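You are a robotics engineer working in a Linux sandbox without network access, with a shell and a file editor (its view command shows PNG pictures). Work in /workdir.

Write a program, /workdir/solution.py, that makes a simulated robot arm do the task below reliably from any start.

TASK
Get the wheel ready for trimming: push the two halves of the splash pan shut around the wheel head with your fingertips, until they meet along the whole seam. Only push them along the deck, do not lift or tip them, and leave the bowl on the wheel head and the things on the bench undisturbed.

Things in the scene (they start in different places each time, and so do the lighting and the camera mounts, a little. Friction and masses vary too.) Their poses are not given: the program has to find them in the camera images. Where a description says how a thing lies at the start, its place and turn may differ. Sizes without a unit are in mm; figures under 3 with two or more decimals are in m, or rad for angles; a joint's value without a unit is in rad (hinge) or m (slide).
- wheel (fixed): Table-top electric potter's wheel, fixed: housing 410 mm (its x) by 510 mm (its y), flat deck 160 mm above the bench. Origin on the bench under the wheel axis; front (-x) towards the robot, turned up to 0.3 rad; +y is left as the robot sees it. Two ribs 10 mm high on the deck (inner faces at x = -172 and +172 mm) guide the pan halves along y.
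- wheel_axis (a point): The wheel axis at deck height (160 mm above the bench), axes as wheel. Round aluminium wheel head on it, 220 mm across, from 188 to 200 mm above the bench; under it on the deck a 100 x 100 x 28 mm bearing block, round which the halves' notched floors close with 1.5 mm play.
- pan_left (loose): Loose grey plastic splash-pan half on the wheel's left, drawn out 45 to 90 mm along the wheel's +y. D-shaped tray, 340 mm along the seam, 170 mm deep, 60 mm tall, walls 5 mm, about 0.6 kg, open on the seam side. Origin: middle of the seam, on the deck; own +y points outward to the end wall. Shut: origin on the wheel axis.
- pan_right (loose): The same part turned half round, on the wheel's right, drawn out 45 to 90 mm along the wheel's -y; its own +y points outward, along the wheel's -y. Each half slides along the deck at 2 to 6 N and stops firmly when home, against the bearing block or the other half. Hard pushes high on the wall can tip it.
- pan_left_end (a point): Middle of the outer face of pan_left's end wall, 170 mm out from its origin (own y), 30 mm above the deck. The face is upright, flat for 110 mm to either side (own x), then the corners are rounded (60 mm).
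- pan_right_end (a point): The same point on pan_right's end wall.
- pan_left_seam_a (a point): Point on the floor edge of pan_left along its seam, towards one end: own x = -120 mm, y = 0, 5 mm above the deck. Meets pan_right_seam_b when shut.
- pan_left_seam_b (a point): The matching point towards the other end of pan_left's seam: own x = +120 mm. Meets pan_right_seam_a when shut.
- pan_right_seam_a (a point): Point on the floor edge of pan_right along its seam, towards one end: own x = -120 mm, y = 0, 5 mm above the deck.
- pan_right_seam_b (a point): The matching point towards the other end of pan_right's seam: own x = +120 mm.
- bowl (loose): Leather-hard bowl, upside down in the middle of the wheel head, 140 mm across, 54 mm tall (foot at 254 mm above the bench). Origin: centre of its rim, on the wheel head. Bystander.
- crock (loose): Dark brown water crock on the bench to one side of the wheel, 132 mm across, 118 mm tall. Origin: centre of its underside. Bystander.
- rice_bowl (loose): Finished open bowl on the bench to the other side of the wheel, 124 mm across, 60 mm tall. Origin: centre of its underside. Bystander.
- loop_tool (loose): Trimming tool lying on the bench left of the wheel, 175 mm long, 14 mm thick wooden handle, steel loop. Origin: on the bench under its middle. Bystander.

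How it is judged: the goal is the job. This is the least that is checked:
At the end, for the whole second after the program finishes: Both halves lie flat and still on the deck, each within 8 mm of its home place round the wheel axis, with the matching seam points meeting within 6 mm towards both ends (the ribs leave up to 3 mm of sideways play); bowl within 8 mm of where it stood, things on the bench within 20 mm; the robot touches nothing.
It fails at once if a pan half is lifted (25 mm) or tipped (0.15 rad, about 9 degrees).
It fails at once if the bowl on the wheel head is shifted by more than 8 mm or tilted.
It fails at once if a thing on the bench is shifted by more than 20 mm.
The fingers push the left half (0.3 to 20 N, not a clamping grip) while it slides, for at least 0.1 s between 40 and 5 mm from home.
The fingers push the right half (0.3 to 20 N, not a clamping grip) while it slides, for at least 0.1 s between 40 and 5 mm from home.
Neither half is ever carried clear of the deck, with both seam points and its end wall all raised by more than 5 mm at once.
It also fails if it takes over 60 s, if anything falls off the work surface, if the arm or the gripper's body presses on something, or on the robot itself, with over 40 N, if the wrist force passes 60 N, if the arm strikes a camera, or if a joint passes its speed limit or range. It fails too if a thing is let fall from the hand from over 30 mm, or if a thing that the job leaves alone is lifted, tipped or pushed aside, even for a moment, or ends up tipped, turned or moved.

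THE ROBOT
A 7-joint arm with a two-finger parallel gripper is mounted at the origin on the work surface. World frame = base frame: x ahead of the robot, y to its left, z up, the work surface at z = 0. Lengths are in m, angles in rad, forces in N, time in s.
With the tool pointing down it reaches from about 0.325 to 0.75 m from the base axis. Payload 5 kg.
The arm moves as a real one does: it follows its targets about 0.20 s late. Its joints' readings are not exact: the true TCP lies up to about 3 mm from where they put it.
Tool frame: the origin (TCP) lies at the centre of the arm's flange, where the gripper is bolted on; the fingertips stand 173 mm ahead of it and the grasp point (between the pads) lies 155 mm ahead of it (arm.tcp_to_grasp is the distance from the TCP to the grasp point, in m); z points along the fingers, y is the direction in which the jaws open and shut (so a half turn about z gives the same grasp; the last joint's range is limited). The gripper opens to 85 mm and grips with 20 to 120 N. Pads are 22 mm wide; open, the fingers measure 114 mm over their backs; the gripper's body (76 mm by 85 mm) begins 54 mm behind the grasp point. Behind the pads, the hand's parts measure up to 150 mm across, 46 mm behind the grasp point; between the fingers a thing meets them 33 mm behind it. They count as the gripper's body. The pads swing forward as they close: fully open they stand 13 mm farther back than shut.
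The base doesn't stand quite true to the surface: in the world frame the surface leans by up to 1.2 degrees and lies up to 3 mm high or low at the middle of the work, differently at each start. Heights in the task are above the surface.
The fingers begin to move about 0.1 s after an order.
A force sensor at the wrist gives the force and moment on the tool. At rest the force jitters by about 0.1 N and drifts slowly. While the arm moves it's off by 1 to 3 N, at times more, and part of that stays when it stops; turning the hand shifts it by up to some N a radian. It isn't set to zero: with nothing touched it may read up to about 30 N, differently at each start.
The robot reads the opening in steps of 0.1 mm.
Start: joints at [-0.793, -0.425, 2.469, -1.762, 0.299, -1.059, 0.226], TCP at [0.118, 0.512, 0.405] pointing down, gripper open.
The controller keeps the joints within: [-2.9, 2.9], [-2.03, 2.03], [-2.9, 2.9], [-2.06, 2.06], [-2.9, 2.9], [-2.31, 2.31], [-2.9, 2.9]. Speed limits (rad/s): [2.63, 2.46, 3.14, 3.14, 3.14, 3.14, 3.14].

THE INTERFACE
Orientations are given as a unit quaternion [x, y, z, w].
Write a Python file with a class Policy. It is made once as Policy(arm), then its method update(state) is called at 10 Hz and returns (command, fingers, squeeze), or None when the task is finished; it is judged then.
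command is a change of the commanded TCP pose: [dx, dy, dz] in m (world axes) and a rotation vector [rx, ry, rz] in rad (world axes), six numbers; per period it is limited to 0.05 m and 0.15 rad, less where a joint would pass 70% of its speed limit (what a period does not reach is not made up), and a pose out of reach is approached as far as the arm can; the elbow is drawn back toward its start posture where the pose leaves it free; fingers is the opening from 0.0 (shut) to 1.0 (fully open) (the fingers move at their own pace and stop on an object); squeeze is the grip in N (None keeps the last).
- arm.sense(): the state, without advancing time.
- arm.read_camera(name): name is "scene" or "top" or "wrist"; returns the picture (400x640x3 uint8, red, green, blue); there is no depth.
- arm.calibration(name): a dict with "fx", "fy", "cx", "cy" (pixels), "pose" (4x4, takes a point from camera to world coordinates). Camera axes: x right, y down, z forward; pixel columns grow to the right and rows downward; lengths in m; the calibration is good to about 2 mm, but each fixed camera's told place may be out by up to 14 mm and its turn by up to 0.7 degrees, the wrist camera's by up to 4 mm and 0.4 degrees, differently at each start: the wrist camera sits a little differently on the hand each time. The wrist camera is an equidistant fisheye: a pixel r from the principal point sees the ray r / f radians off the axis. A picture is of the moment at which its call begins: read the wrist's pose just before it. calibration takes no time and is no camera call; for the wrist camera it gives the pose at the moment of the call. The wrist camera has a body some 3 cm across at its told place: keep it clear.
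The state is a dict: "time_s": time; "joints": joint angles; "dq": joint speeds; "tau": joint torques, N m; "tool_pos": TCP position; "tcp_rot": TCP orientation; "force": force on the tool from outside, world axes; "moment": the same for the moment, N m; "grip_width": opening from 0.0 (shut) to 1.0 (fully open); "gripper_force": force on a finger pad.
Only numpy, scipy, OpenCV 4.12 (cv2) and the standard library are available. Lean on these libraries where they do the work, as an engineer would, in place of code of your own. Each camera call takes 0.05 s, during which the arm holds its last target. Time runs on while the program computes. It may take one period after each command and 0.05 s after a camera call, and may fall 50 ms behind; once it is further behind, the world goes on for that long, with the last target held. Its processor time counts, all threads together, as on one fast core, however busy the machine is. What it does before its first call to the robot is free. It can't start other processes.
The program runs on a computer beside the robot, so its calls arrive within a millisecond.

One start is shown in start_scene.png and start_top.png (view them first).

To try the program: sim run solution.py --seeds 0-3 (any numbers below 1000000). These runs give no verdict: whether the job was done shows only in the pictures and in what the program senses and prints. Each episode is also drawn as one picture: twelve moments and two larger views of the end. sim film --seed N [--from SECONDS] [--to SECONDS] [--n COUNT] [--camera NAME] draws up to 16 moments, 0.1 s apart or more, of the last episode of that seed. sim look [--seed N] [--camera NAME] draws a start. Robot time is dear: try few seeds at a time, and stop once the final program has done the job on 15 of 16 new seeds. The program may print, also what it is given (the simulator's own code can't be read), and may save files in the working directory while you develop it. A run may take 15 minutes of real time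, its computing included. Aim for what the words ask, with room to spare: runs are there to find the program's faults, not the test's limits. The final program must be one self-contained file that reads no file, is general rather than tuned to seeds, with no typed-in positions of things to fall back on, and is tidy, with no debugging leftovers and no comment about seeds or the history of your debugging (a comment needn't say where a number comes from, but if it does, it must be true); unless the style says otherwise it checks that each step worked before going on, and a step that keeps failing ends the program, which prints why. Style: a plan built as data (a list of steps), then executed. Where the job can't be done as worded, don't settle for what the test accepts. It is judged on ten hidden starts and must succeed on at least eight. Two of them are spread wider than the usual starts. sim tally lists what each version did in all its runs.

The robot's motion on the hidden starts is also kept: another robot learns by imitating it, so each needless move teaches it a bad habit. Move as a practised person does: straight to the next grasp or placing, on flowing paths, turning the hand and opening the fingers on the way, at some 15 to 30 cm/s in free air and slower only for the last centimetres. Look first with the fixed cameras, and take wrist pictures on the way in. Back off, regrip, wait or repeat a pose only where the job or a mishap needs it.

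View /workdir/start_scene.png

View /workdir/start_top.png

```bash
cd /workdir; ls -la; sim --help; which python python3; python3 -c "import cv2, scipy, numpy; print(cv2.__version__, scipy.__version__, numpy.__version__)"; nproc
```

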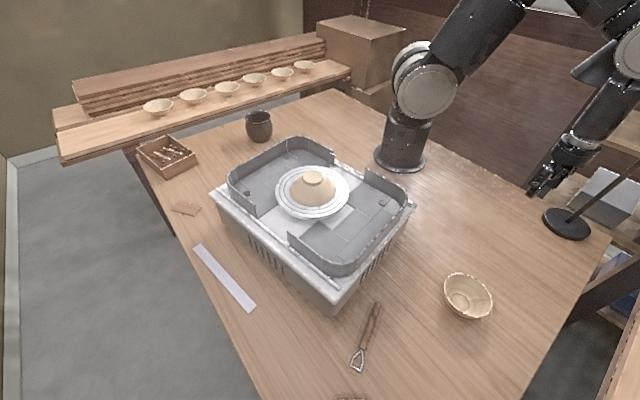

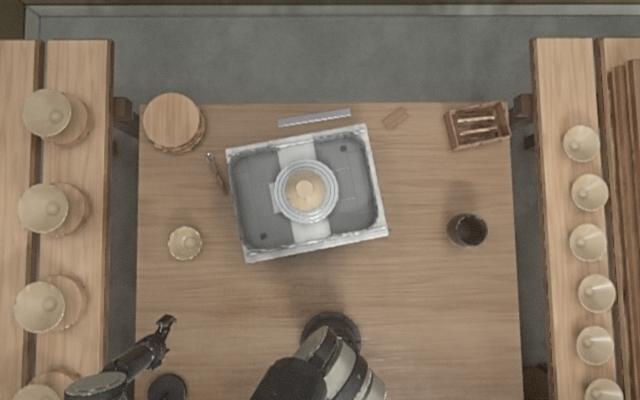

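```text
total 704
drwxr-xr-x  3 agent agent   4096 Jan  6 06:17 .
drwxr-xr-x 23 root  root    4096 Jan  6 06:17 ..
drwxr-xr-x  2 agent agent   4096 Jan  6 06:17 pics
-rw-r--r--  1 agent agent 375365 Jan  1  1970 start_scene.png
-rw-r--r--  1 agent agent 328730 Jan  1  1970 start_top.png
usage: sim [-h] {run,look,film,tally} ...

positional arguments:
  {run,look,film,tally}

options:
  -h, --help            show this help message and exit
/bin/python
/bin/python3
4.12.0 1.16.1 2.3.5
4
```

```bash
cd /workdir; for c in run look film tally; do sim $c --help; done; sim tally; ls pics; python3 -c "
import cv2
for n,b in (('top',(200,100,420,280)),('scene',(190,120,430,330))):
    i=cv2.imread(f'start_{n}.png')[b[1]:b[3],b[0]:b[2]]
    cv2.imwrite(f'/tmp/{n}.png',cv2.resize(i,None,fx=5,fy=5,interpolation=cv2.INTER_CUBIC))
"
```

View /tmp/top.png

View /tmp/scene.png

```text
usage: sim run [-h] [--seeds SEEDS] [--film] program

positional arguments:
  program

options:
  -h, --help     show this help message and exit
  --seeds SEEDS
  --film
usage: sim look [-h] [--seed SEED] [--camera CAMERA]

options:
  -h, --help       show this help message and exit
  --seed SEED
  --camera CAMERA
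usage: sim film [-h] [--seed SEED] [--from START] [--to STOP] [--n N]
                [--camera CAMERA]

options:
  -h, --help       show this help message and exit
  --seed SEED
  --from START
  --to STOP
  --n N
  --camera CAMERA
usage: sim tally [-h] [program]

positional arguments:
  program

options:
  -h, --help  show this help message and exit
no runs yet
```

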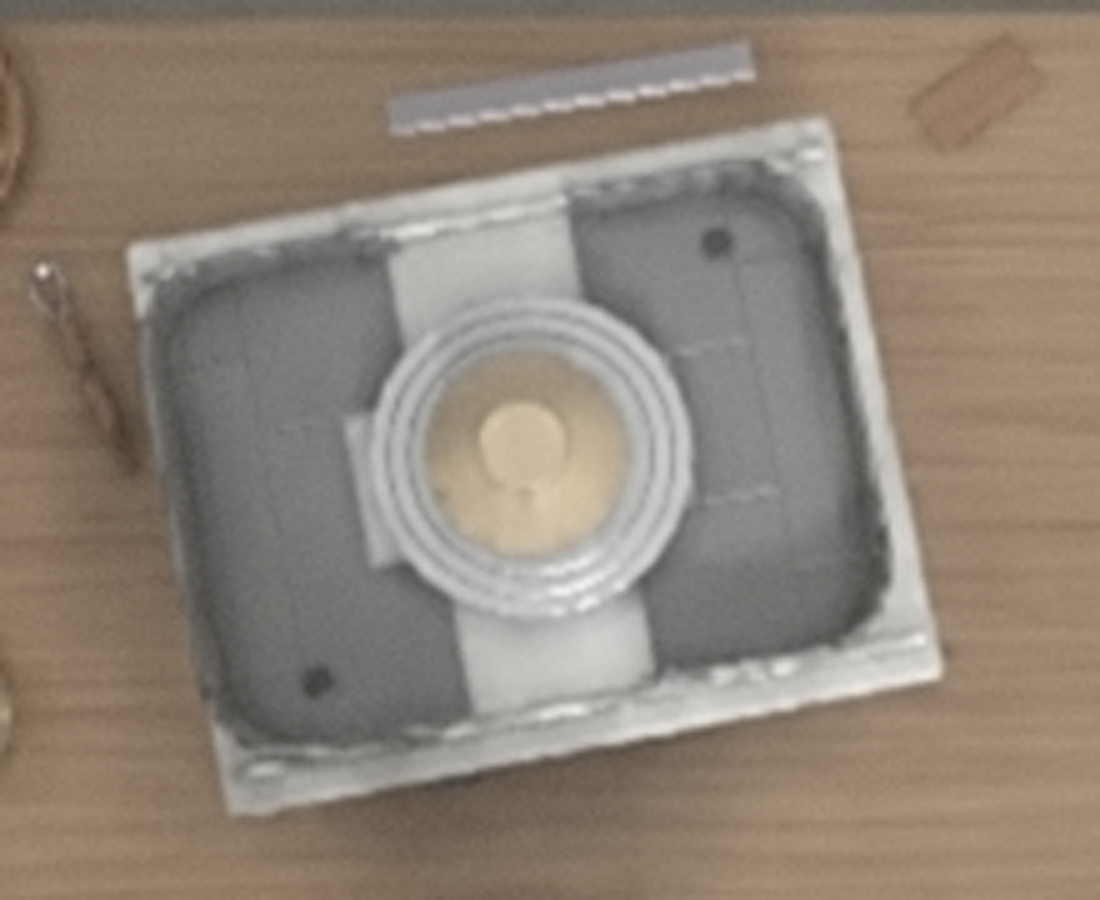

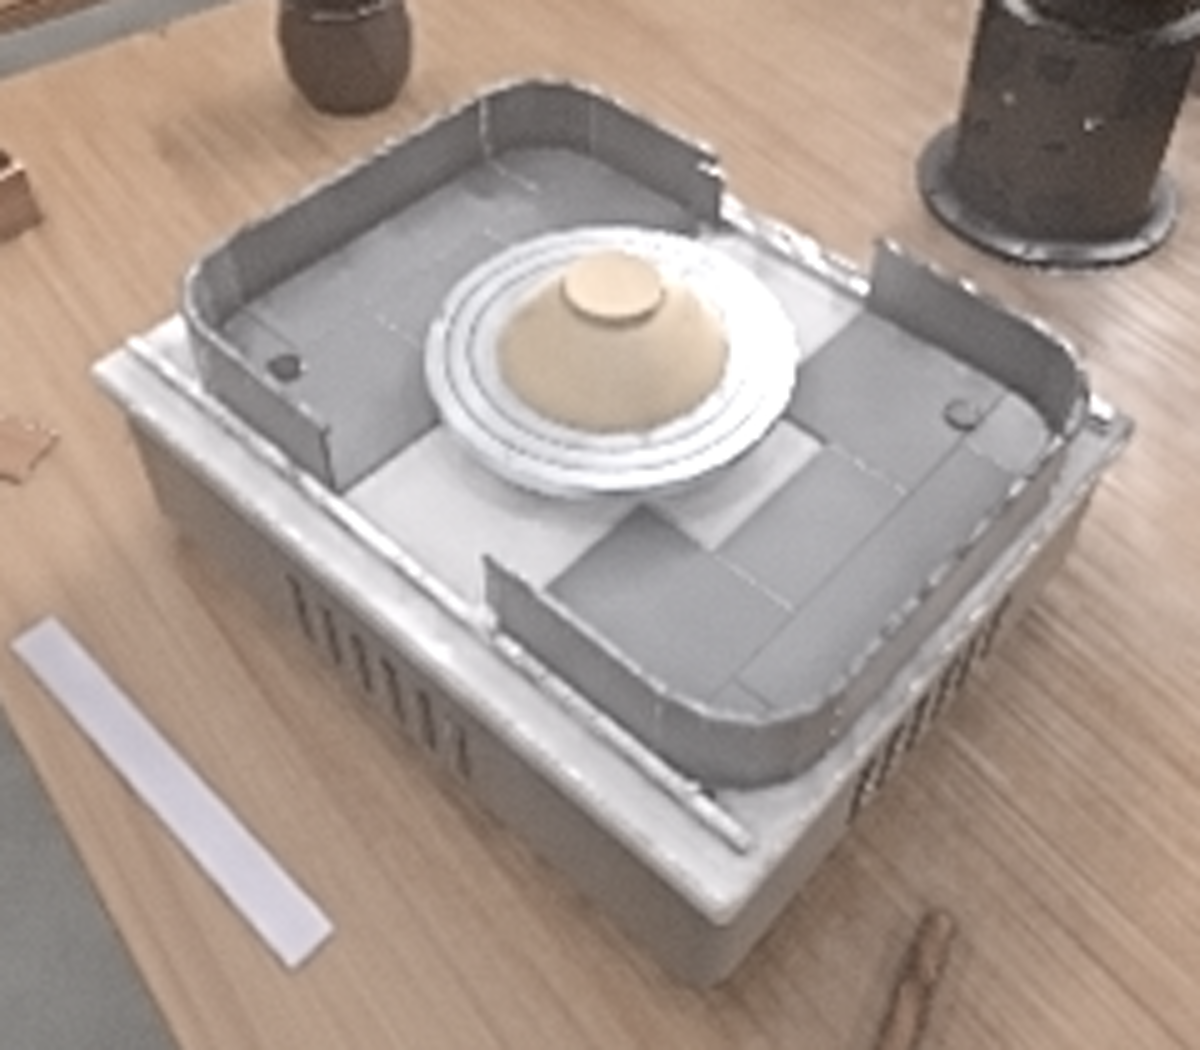

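```bash
cd /workdir; mkdir -p data; cat > probe.py <<'E'
import numpy as np, pickle, os, time
class Policy:
    def __init__(s, arm):
        s.arm=arm
    def update(s, st):
        a=s.arm
        d={'state':st}
        for n in ('top','scene','wrist'):
            d[n]=(a.read_camera(n),a.calibration(n))
        k=len(os.listdir('/workdir/data'))
        pickle.dump(d,open(f'/workdir/data/p{k:03d}.pkl','wb'))
        np.set_printoptions(precision=4,suppress=True)
        if k==0:
            print(st); print([x for x in dir(a) if not x.startswith('_')], a.tcp_to_grasp)
            for n in ('top','scene','wrist'): print(n,d[n][1])
        return None
E
time sim run probe.py --seeds 0; ls data pics
```

```text
seed 0: ran (1.45 s)
  peaks (forces smoothed over 0.04 s; joint_speed as a share of its limit): {'wrist_N': 0.04, 'joint_speed': 0.0}
  printed:
    {'time_s': 0.0, 'joints': array([-0.7934, -0.4249,  2.4696, -1.7623,  0.2989, -1.0587,  0.2258]), 'dq': array([-0.0008, -0.0004, -0.0007,  0.0001,  0.0006,  0.0012,  0.    ]), 'tau': array([ -0.2105,  61.2315, -11.5361,  26.8108,  -1.8506,  -0.0644,
             0.0035]), 'tool_pos': array([0.1175, 0.5116, 0.4047]), 'tcp_rot': array([ 0.7822,  0.623 , -0.0001,  0.    ]), 'force': array([  5.0416,   9.6191, -16.1075]), 'moment': array([ 0.2513, -0.308 , -0.1078]), 'gripper_force': 0.0, 'grip_width': 1.0000585480093676}
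    ['PlanningError', 'calibration', 'read_camera', 'sense', 'tcp_to_grasp'] 0.1547
    top {'fx': 339.6263834755188, 'fy': 339.6263834755188, 'cx': 326.4963172109755, 'cy': 203.18553795065958, 'pose': array([[-0.013 , -0.9983,  0.0574,  0.4729],
           [-0.9999,  0.0136,  0.009 ,  0.0009],
           [-0.0097, -0.0573, -0.9983,  1.342 ],
           [ 0.    ,  0.    ,  0.    ,  1.    ]])}
    scene {'fx': 269.1165368813771, 'fy': 269.1165368813771, 'cx': 314.8210657712641, 'cy': 191.17871134247818, 'pose': array([[-0.7921,  0.4292, -0.4339,  0.9171],
           [ 0.61  ,  0.5814, -0.5385,  0.5198],
           [ 0.0211, -0.6912, -0.7224,  0.7957],
           [ 0.    ,  0.    ,  0.    ,  1.    ]])}
    wrist {'fx': 309.70691628693146, 'fy': 309.70691628693146, 'cx': 319.10319522688195, 'cy': 199.81867975299852, 'pose': array([[ 0.9747, -0.2159, -0.0585,  0.1448],
           [-0.2237, -0.9415, -0.2522,  0.5716],
           [-0.0007,  0.2589, -0.9659,  0.3722],
           [ 0.    ,  0.    ,  0.    ,  1.    ]])}
1 run
data:
p000.pkl

pics:

real	0m13.540s
user	0m0.040s
sys	0m0.000s
```

```bash
cd /workdir; sim run probe.py --seeds 1-11 | tail -4; python3 -c "
import pickle,cv2,numpy as np,glob
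D=[pickle.load(open(f,'rb')) for f in sorted(glob.glob('data/p*.pkl'))]
print(len(D))
for n in ('top','scene','wrist'):
    im=[d[n][0][:,:,::-1] for d in D]
    while len(im)%3: im.append(im[0]*0)
    cv2.imwrite(f'/tmp/{n}.png',np.vstack([np.hstack(im[i:i+3]) for i in range(0,len(im),3)]))
for d in D: print(d['top'][1]['pose'][:3,3].round(3),d['scene'][1]['pose'][:3,3].round(3),round(d['top'][1]['fx']),d['state']['tool_pos'].round(3))
"
```

View /tmp/top.png

View /tmp/scene.png

View /tmp/wrist.png

```text
  peaks (forces smoothed over 0.04 s; joint_speed as a share of its limit): {'wrist_N': 0.04, 'joint_speed': 0.0}
seed 11: ran (1.45 s)
  peaks (forces smoothed over 0.04 s; joint_speed as a share of its limit): {'wrist_N': 0.04, 'joint_speed': 0.0}
11 run
12
[4.730e-01 1.000e-03 1.342e+00] [0.917 0.52  0.796] 340 [0.117 0.512 0.405]
[0.459 0.024 1.368] [0.931 0.531 0.773] 340 [0.117 0.512 0.405]
[0.449 0.018 1.364] [0.92  0.523 0.776] 340 [0.117 0.512 0.405]
[0.468 0.031 1.355] [0.935 0.51  0.734] 340 [0.117 0.512 0.405]
[0.464 0.02  1.358] [0.941 0.553 0.77 ] 340 [0.117 0.512 0.405]
[0.46  0.016 1.343] [0.927 0.508 0.778] 340 [0.118 0.512 0.404]
[0.49  0.034 1.357] [0.96  0.534 0.739] 340 [0.118 0.512 0.405]
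[0.502 0.01  1.355] [0.932 0.527 0.777] 340 [0.117 0.512 0.405]
[ 0.427 -0.006  1.34 ] [0.902 0.506 0.756] 340 [0.118 0.512 0.405]
[0.483 0.04  1.363] [0.93  0.545 0.747] 340 [0.118 0.512 0.404]
[0.441 0.028 1.365] [0.904 0.552 0.763] 340 [0.118 0.512 0.405]
[0.505 0.002 1.368] [0.93  0.535 0.77 ] 340 [0.118 0.512 0.405]
```

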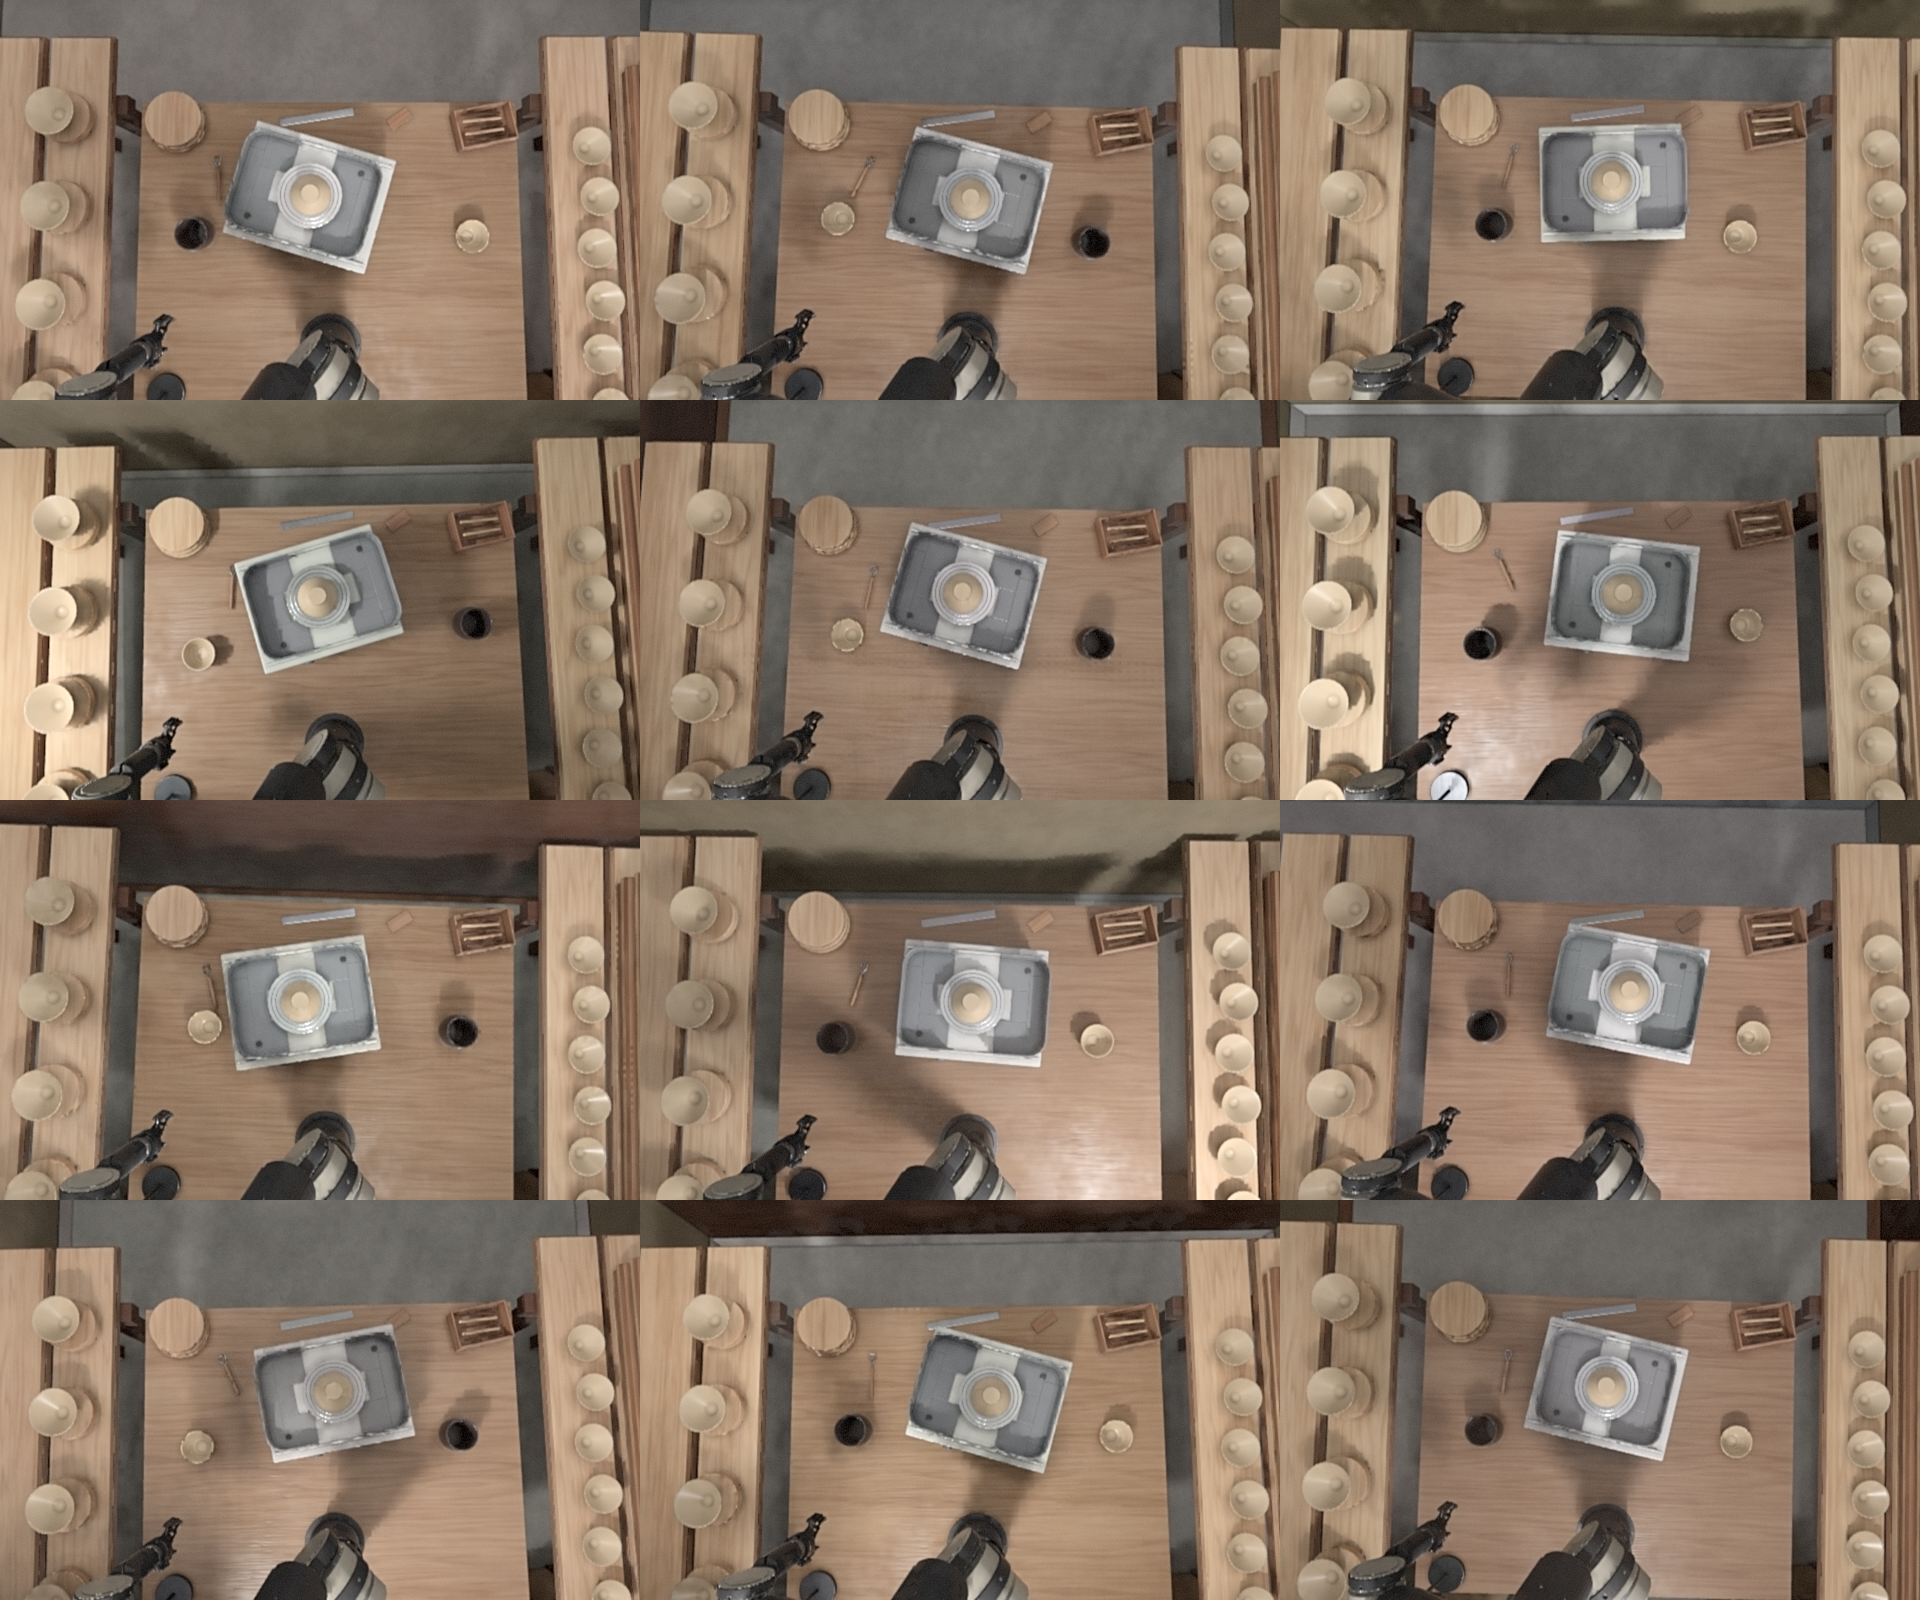

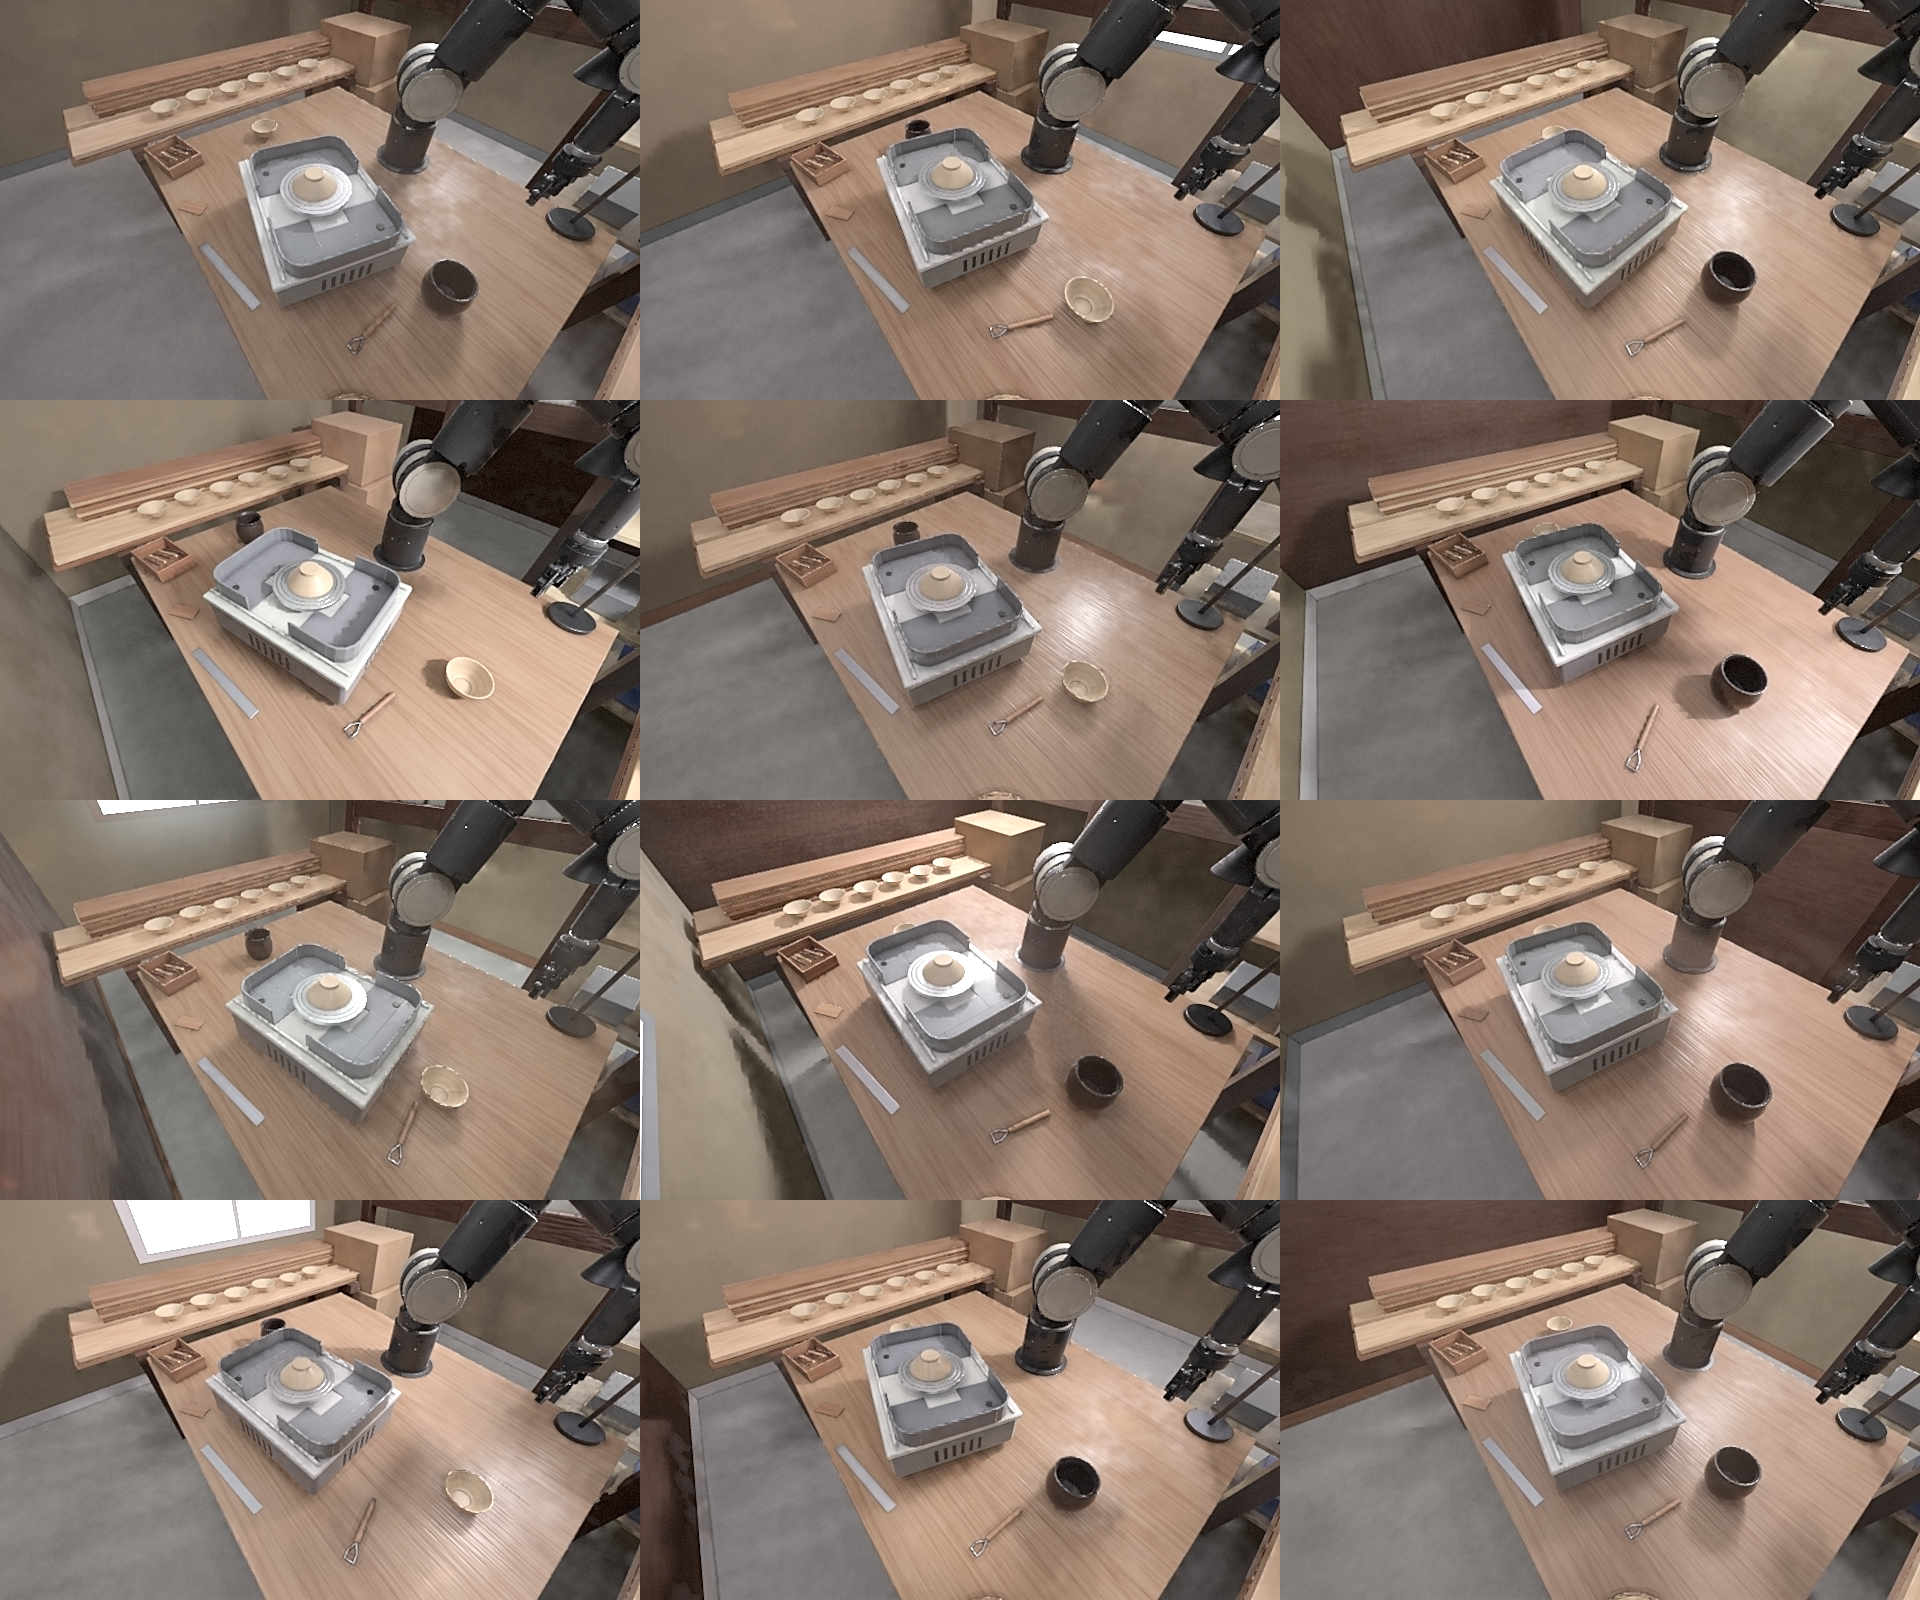

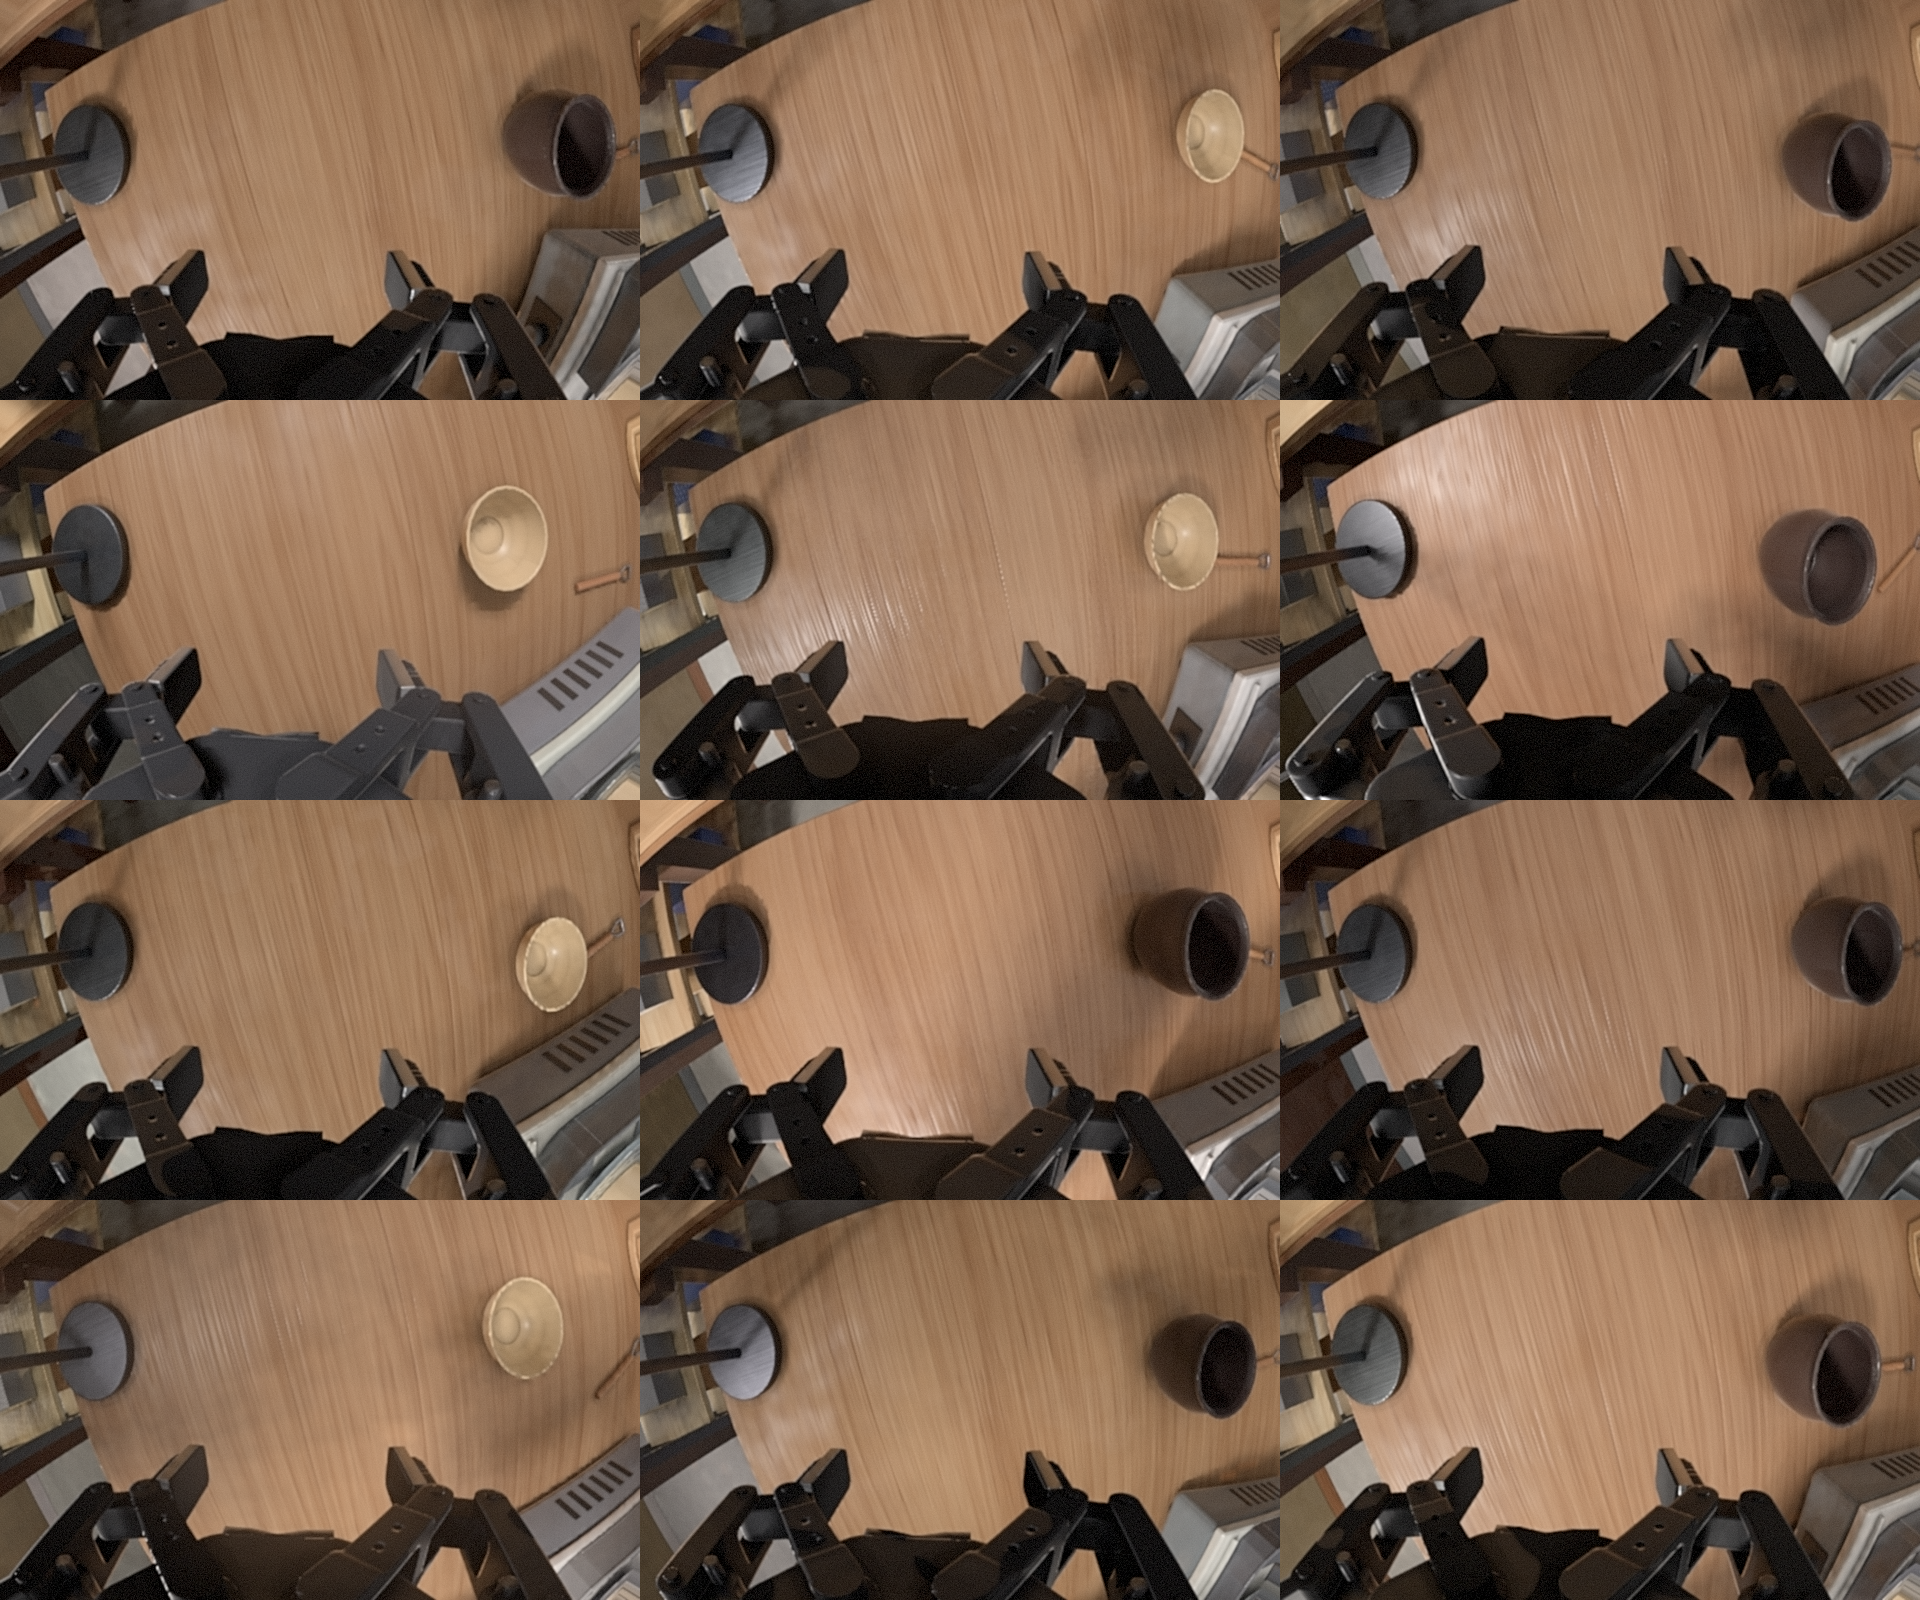

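```bash
cd /workdir; cat > coarse.py <<'E'
import numpy as np, cv2
from scipy.spatial.transform import Rotation as Rot
DECK=0.16
def project(cal,pts,fisheye=False):
    T=cal['pose']; c=(pts-T[:3,3])@T[:3,:3]
    if fisheye:
        r=np.hypot(c[...,0],c[...,1]); k=np.arctan2(r,c[...,2])/np.maximum(r,1e-9)
    else: k=1/c[...,2]
    return np.stack([cal['cx']+cal['fx']*k*c[...,0],cal['cy']+cal['fy']*k*c[...,1]],-1)
def sample(img,px):
    return cv2.remap(img,px.astype(np.float32),None,cv2.INTER_LINEAR,borderMode=cv2.BORDER_REPLICATE)
def warmth(img):
    f=img.astype(np.float32)
    return (f[...,0]-f[...,2])/(f[...,0]+f[...,2]+20)
def find(img,cal):
    cell=0.008
    xs=np.arange(-0.1,1.1,cell); ys=np.arange(-0.7,0.7,cell)
    X,Y=np.meshgrid(xs,ys,indexing='ij')
    w=sample(cv2.blur(warmth(img),(2,2),anchor=(0,0)) if 0 else cv2.GaussianBlur(warmth(img),(0,0),0.8),project(cal,np.stack([X,Y,0*X+DECK],-1)))
    n=44
    u,v=np.meshgrid(*[np.arange(-n,n+1)*cell]*2,indexing='ij')
    best=(-1,)
    for yaw in np.arange(-0.6,0.61,0.04):
        a=u*np.cos(yaw)+v*np.sin(yaw); b=-u*np.sin(yaw)+v*np.cos(yaw)
        out=np.maximum(abs(a)-0.205,abs(b)-0.255)
        t=np.where(out<0,-1.,np.where(out<0.04,1.,0)); t[np.hypot(u,v)<0.07]=2
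        t=t.astype(np.float32); t[t<0]*=t[t>0].sum()/-t[t<0].sum()
        r=cv2.matchTemplate(w,t,cv2.TM_CCORR)/t[t>0].sum()
        _,m,_,(j,i)=cv2.minMaxLoc(r)
        if m>best[0]: best=(m,xs[i+n],ys[j+n],yaw)
    m,x,y,yaw=best
    R=Rot.from_euler('z',yaw).as_matrix()
    d=np.arange(-0.13,0.1301,0.001); a=np.r_[-0.15:-0.119:0.005,0.12:0.151:0.005]
    A,B=np.meshgrid(a,d,indexing='ij')
    g=sample(img.astype(np.float32).mean(2),project(cal,np.stack([A,B,0*A],-1)@R.T+[x,y,DECK+0.005])).mean(0)
    from scipy.ndimage import gaussian_filter1d
    g=gaussian_filter1d(np.log(g),3,order=1)
    return m,x,y,yaw,d[np.argmin(g)],-d[np.argmax(g)]
if __name__=='__main__':
    import pickle,glob,time
    rows=[]
    for f in sorted(glob.glob('data/p*.pkl')):
        d=pickle.load(open(f,'rb')); t=time.process_time()
        r=find(*d['top']); print(np.round(r,3),time.process_time()-t)
        m,x,y,yaw,_,_=r
        R=Rot.from_euler('z',yaw).as_matrix()
        A,B=np.meshgrid(np.arange(.25,-.25,-.001),np.arange(.32,-.32,-.001),indexing='ij')
        P=np.stack([A,B,0*A],-1)@R.T+[x,y,DECK]
        rows.append(np.hstack([sample(d[n][0],project(d[n][1],P))[:,:,::-1] for n in('top','scene')]))
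    cv2.imwrite('/tmp/a.png',np.vstack([rows[i] for i in (0,3,7)]))
E
python3 coarse.py
```

View /tmp/a.png

```text
[ 0.14   0.572  0.076 -0.28   0.079  0.056] 0.2453380180000002
[ 0.147  0.556  0.004 -0.24   0.078  0.06 ] 0.28610479300000025
[0.127 0.588 0.012 0.04  0.069 0.08 ] 0.218722278
[0.14  0.548 0.06  0.28  0.067 0.084] 0.21507978700000008
[ 0.13   0.564  0.044 -0.24   0.064  0.062] 0.21358775299999966
[ 0.139  0.556 -0.044 -0.12   0.063  0.043] 0.21606672299999996
[0.158 0.54  0.092 0.16  0.065 0.066] 0.21622621099999995
[ 0.124  0.54  -0.012 -0.08   0.075  0.082] 0.21854139700000008
[ 0.139  0.572 -0.036 -0.16   0.079  0.074] 0.21430836600000003
[0.126 0.588 0.004 0.16  0.08  0.075] 0.21408551499999984
[ 0.15   0.54  -0.044 -0.28   0.086  0.062] 0.2175737660000001
[ 0.122  0.564  0.012 -0.2    0.054  0.043] 0.23370165099999962
```

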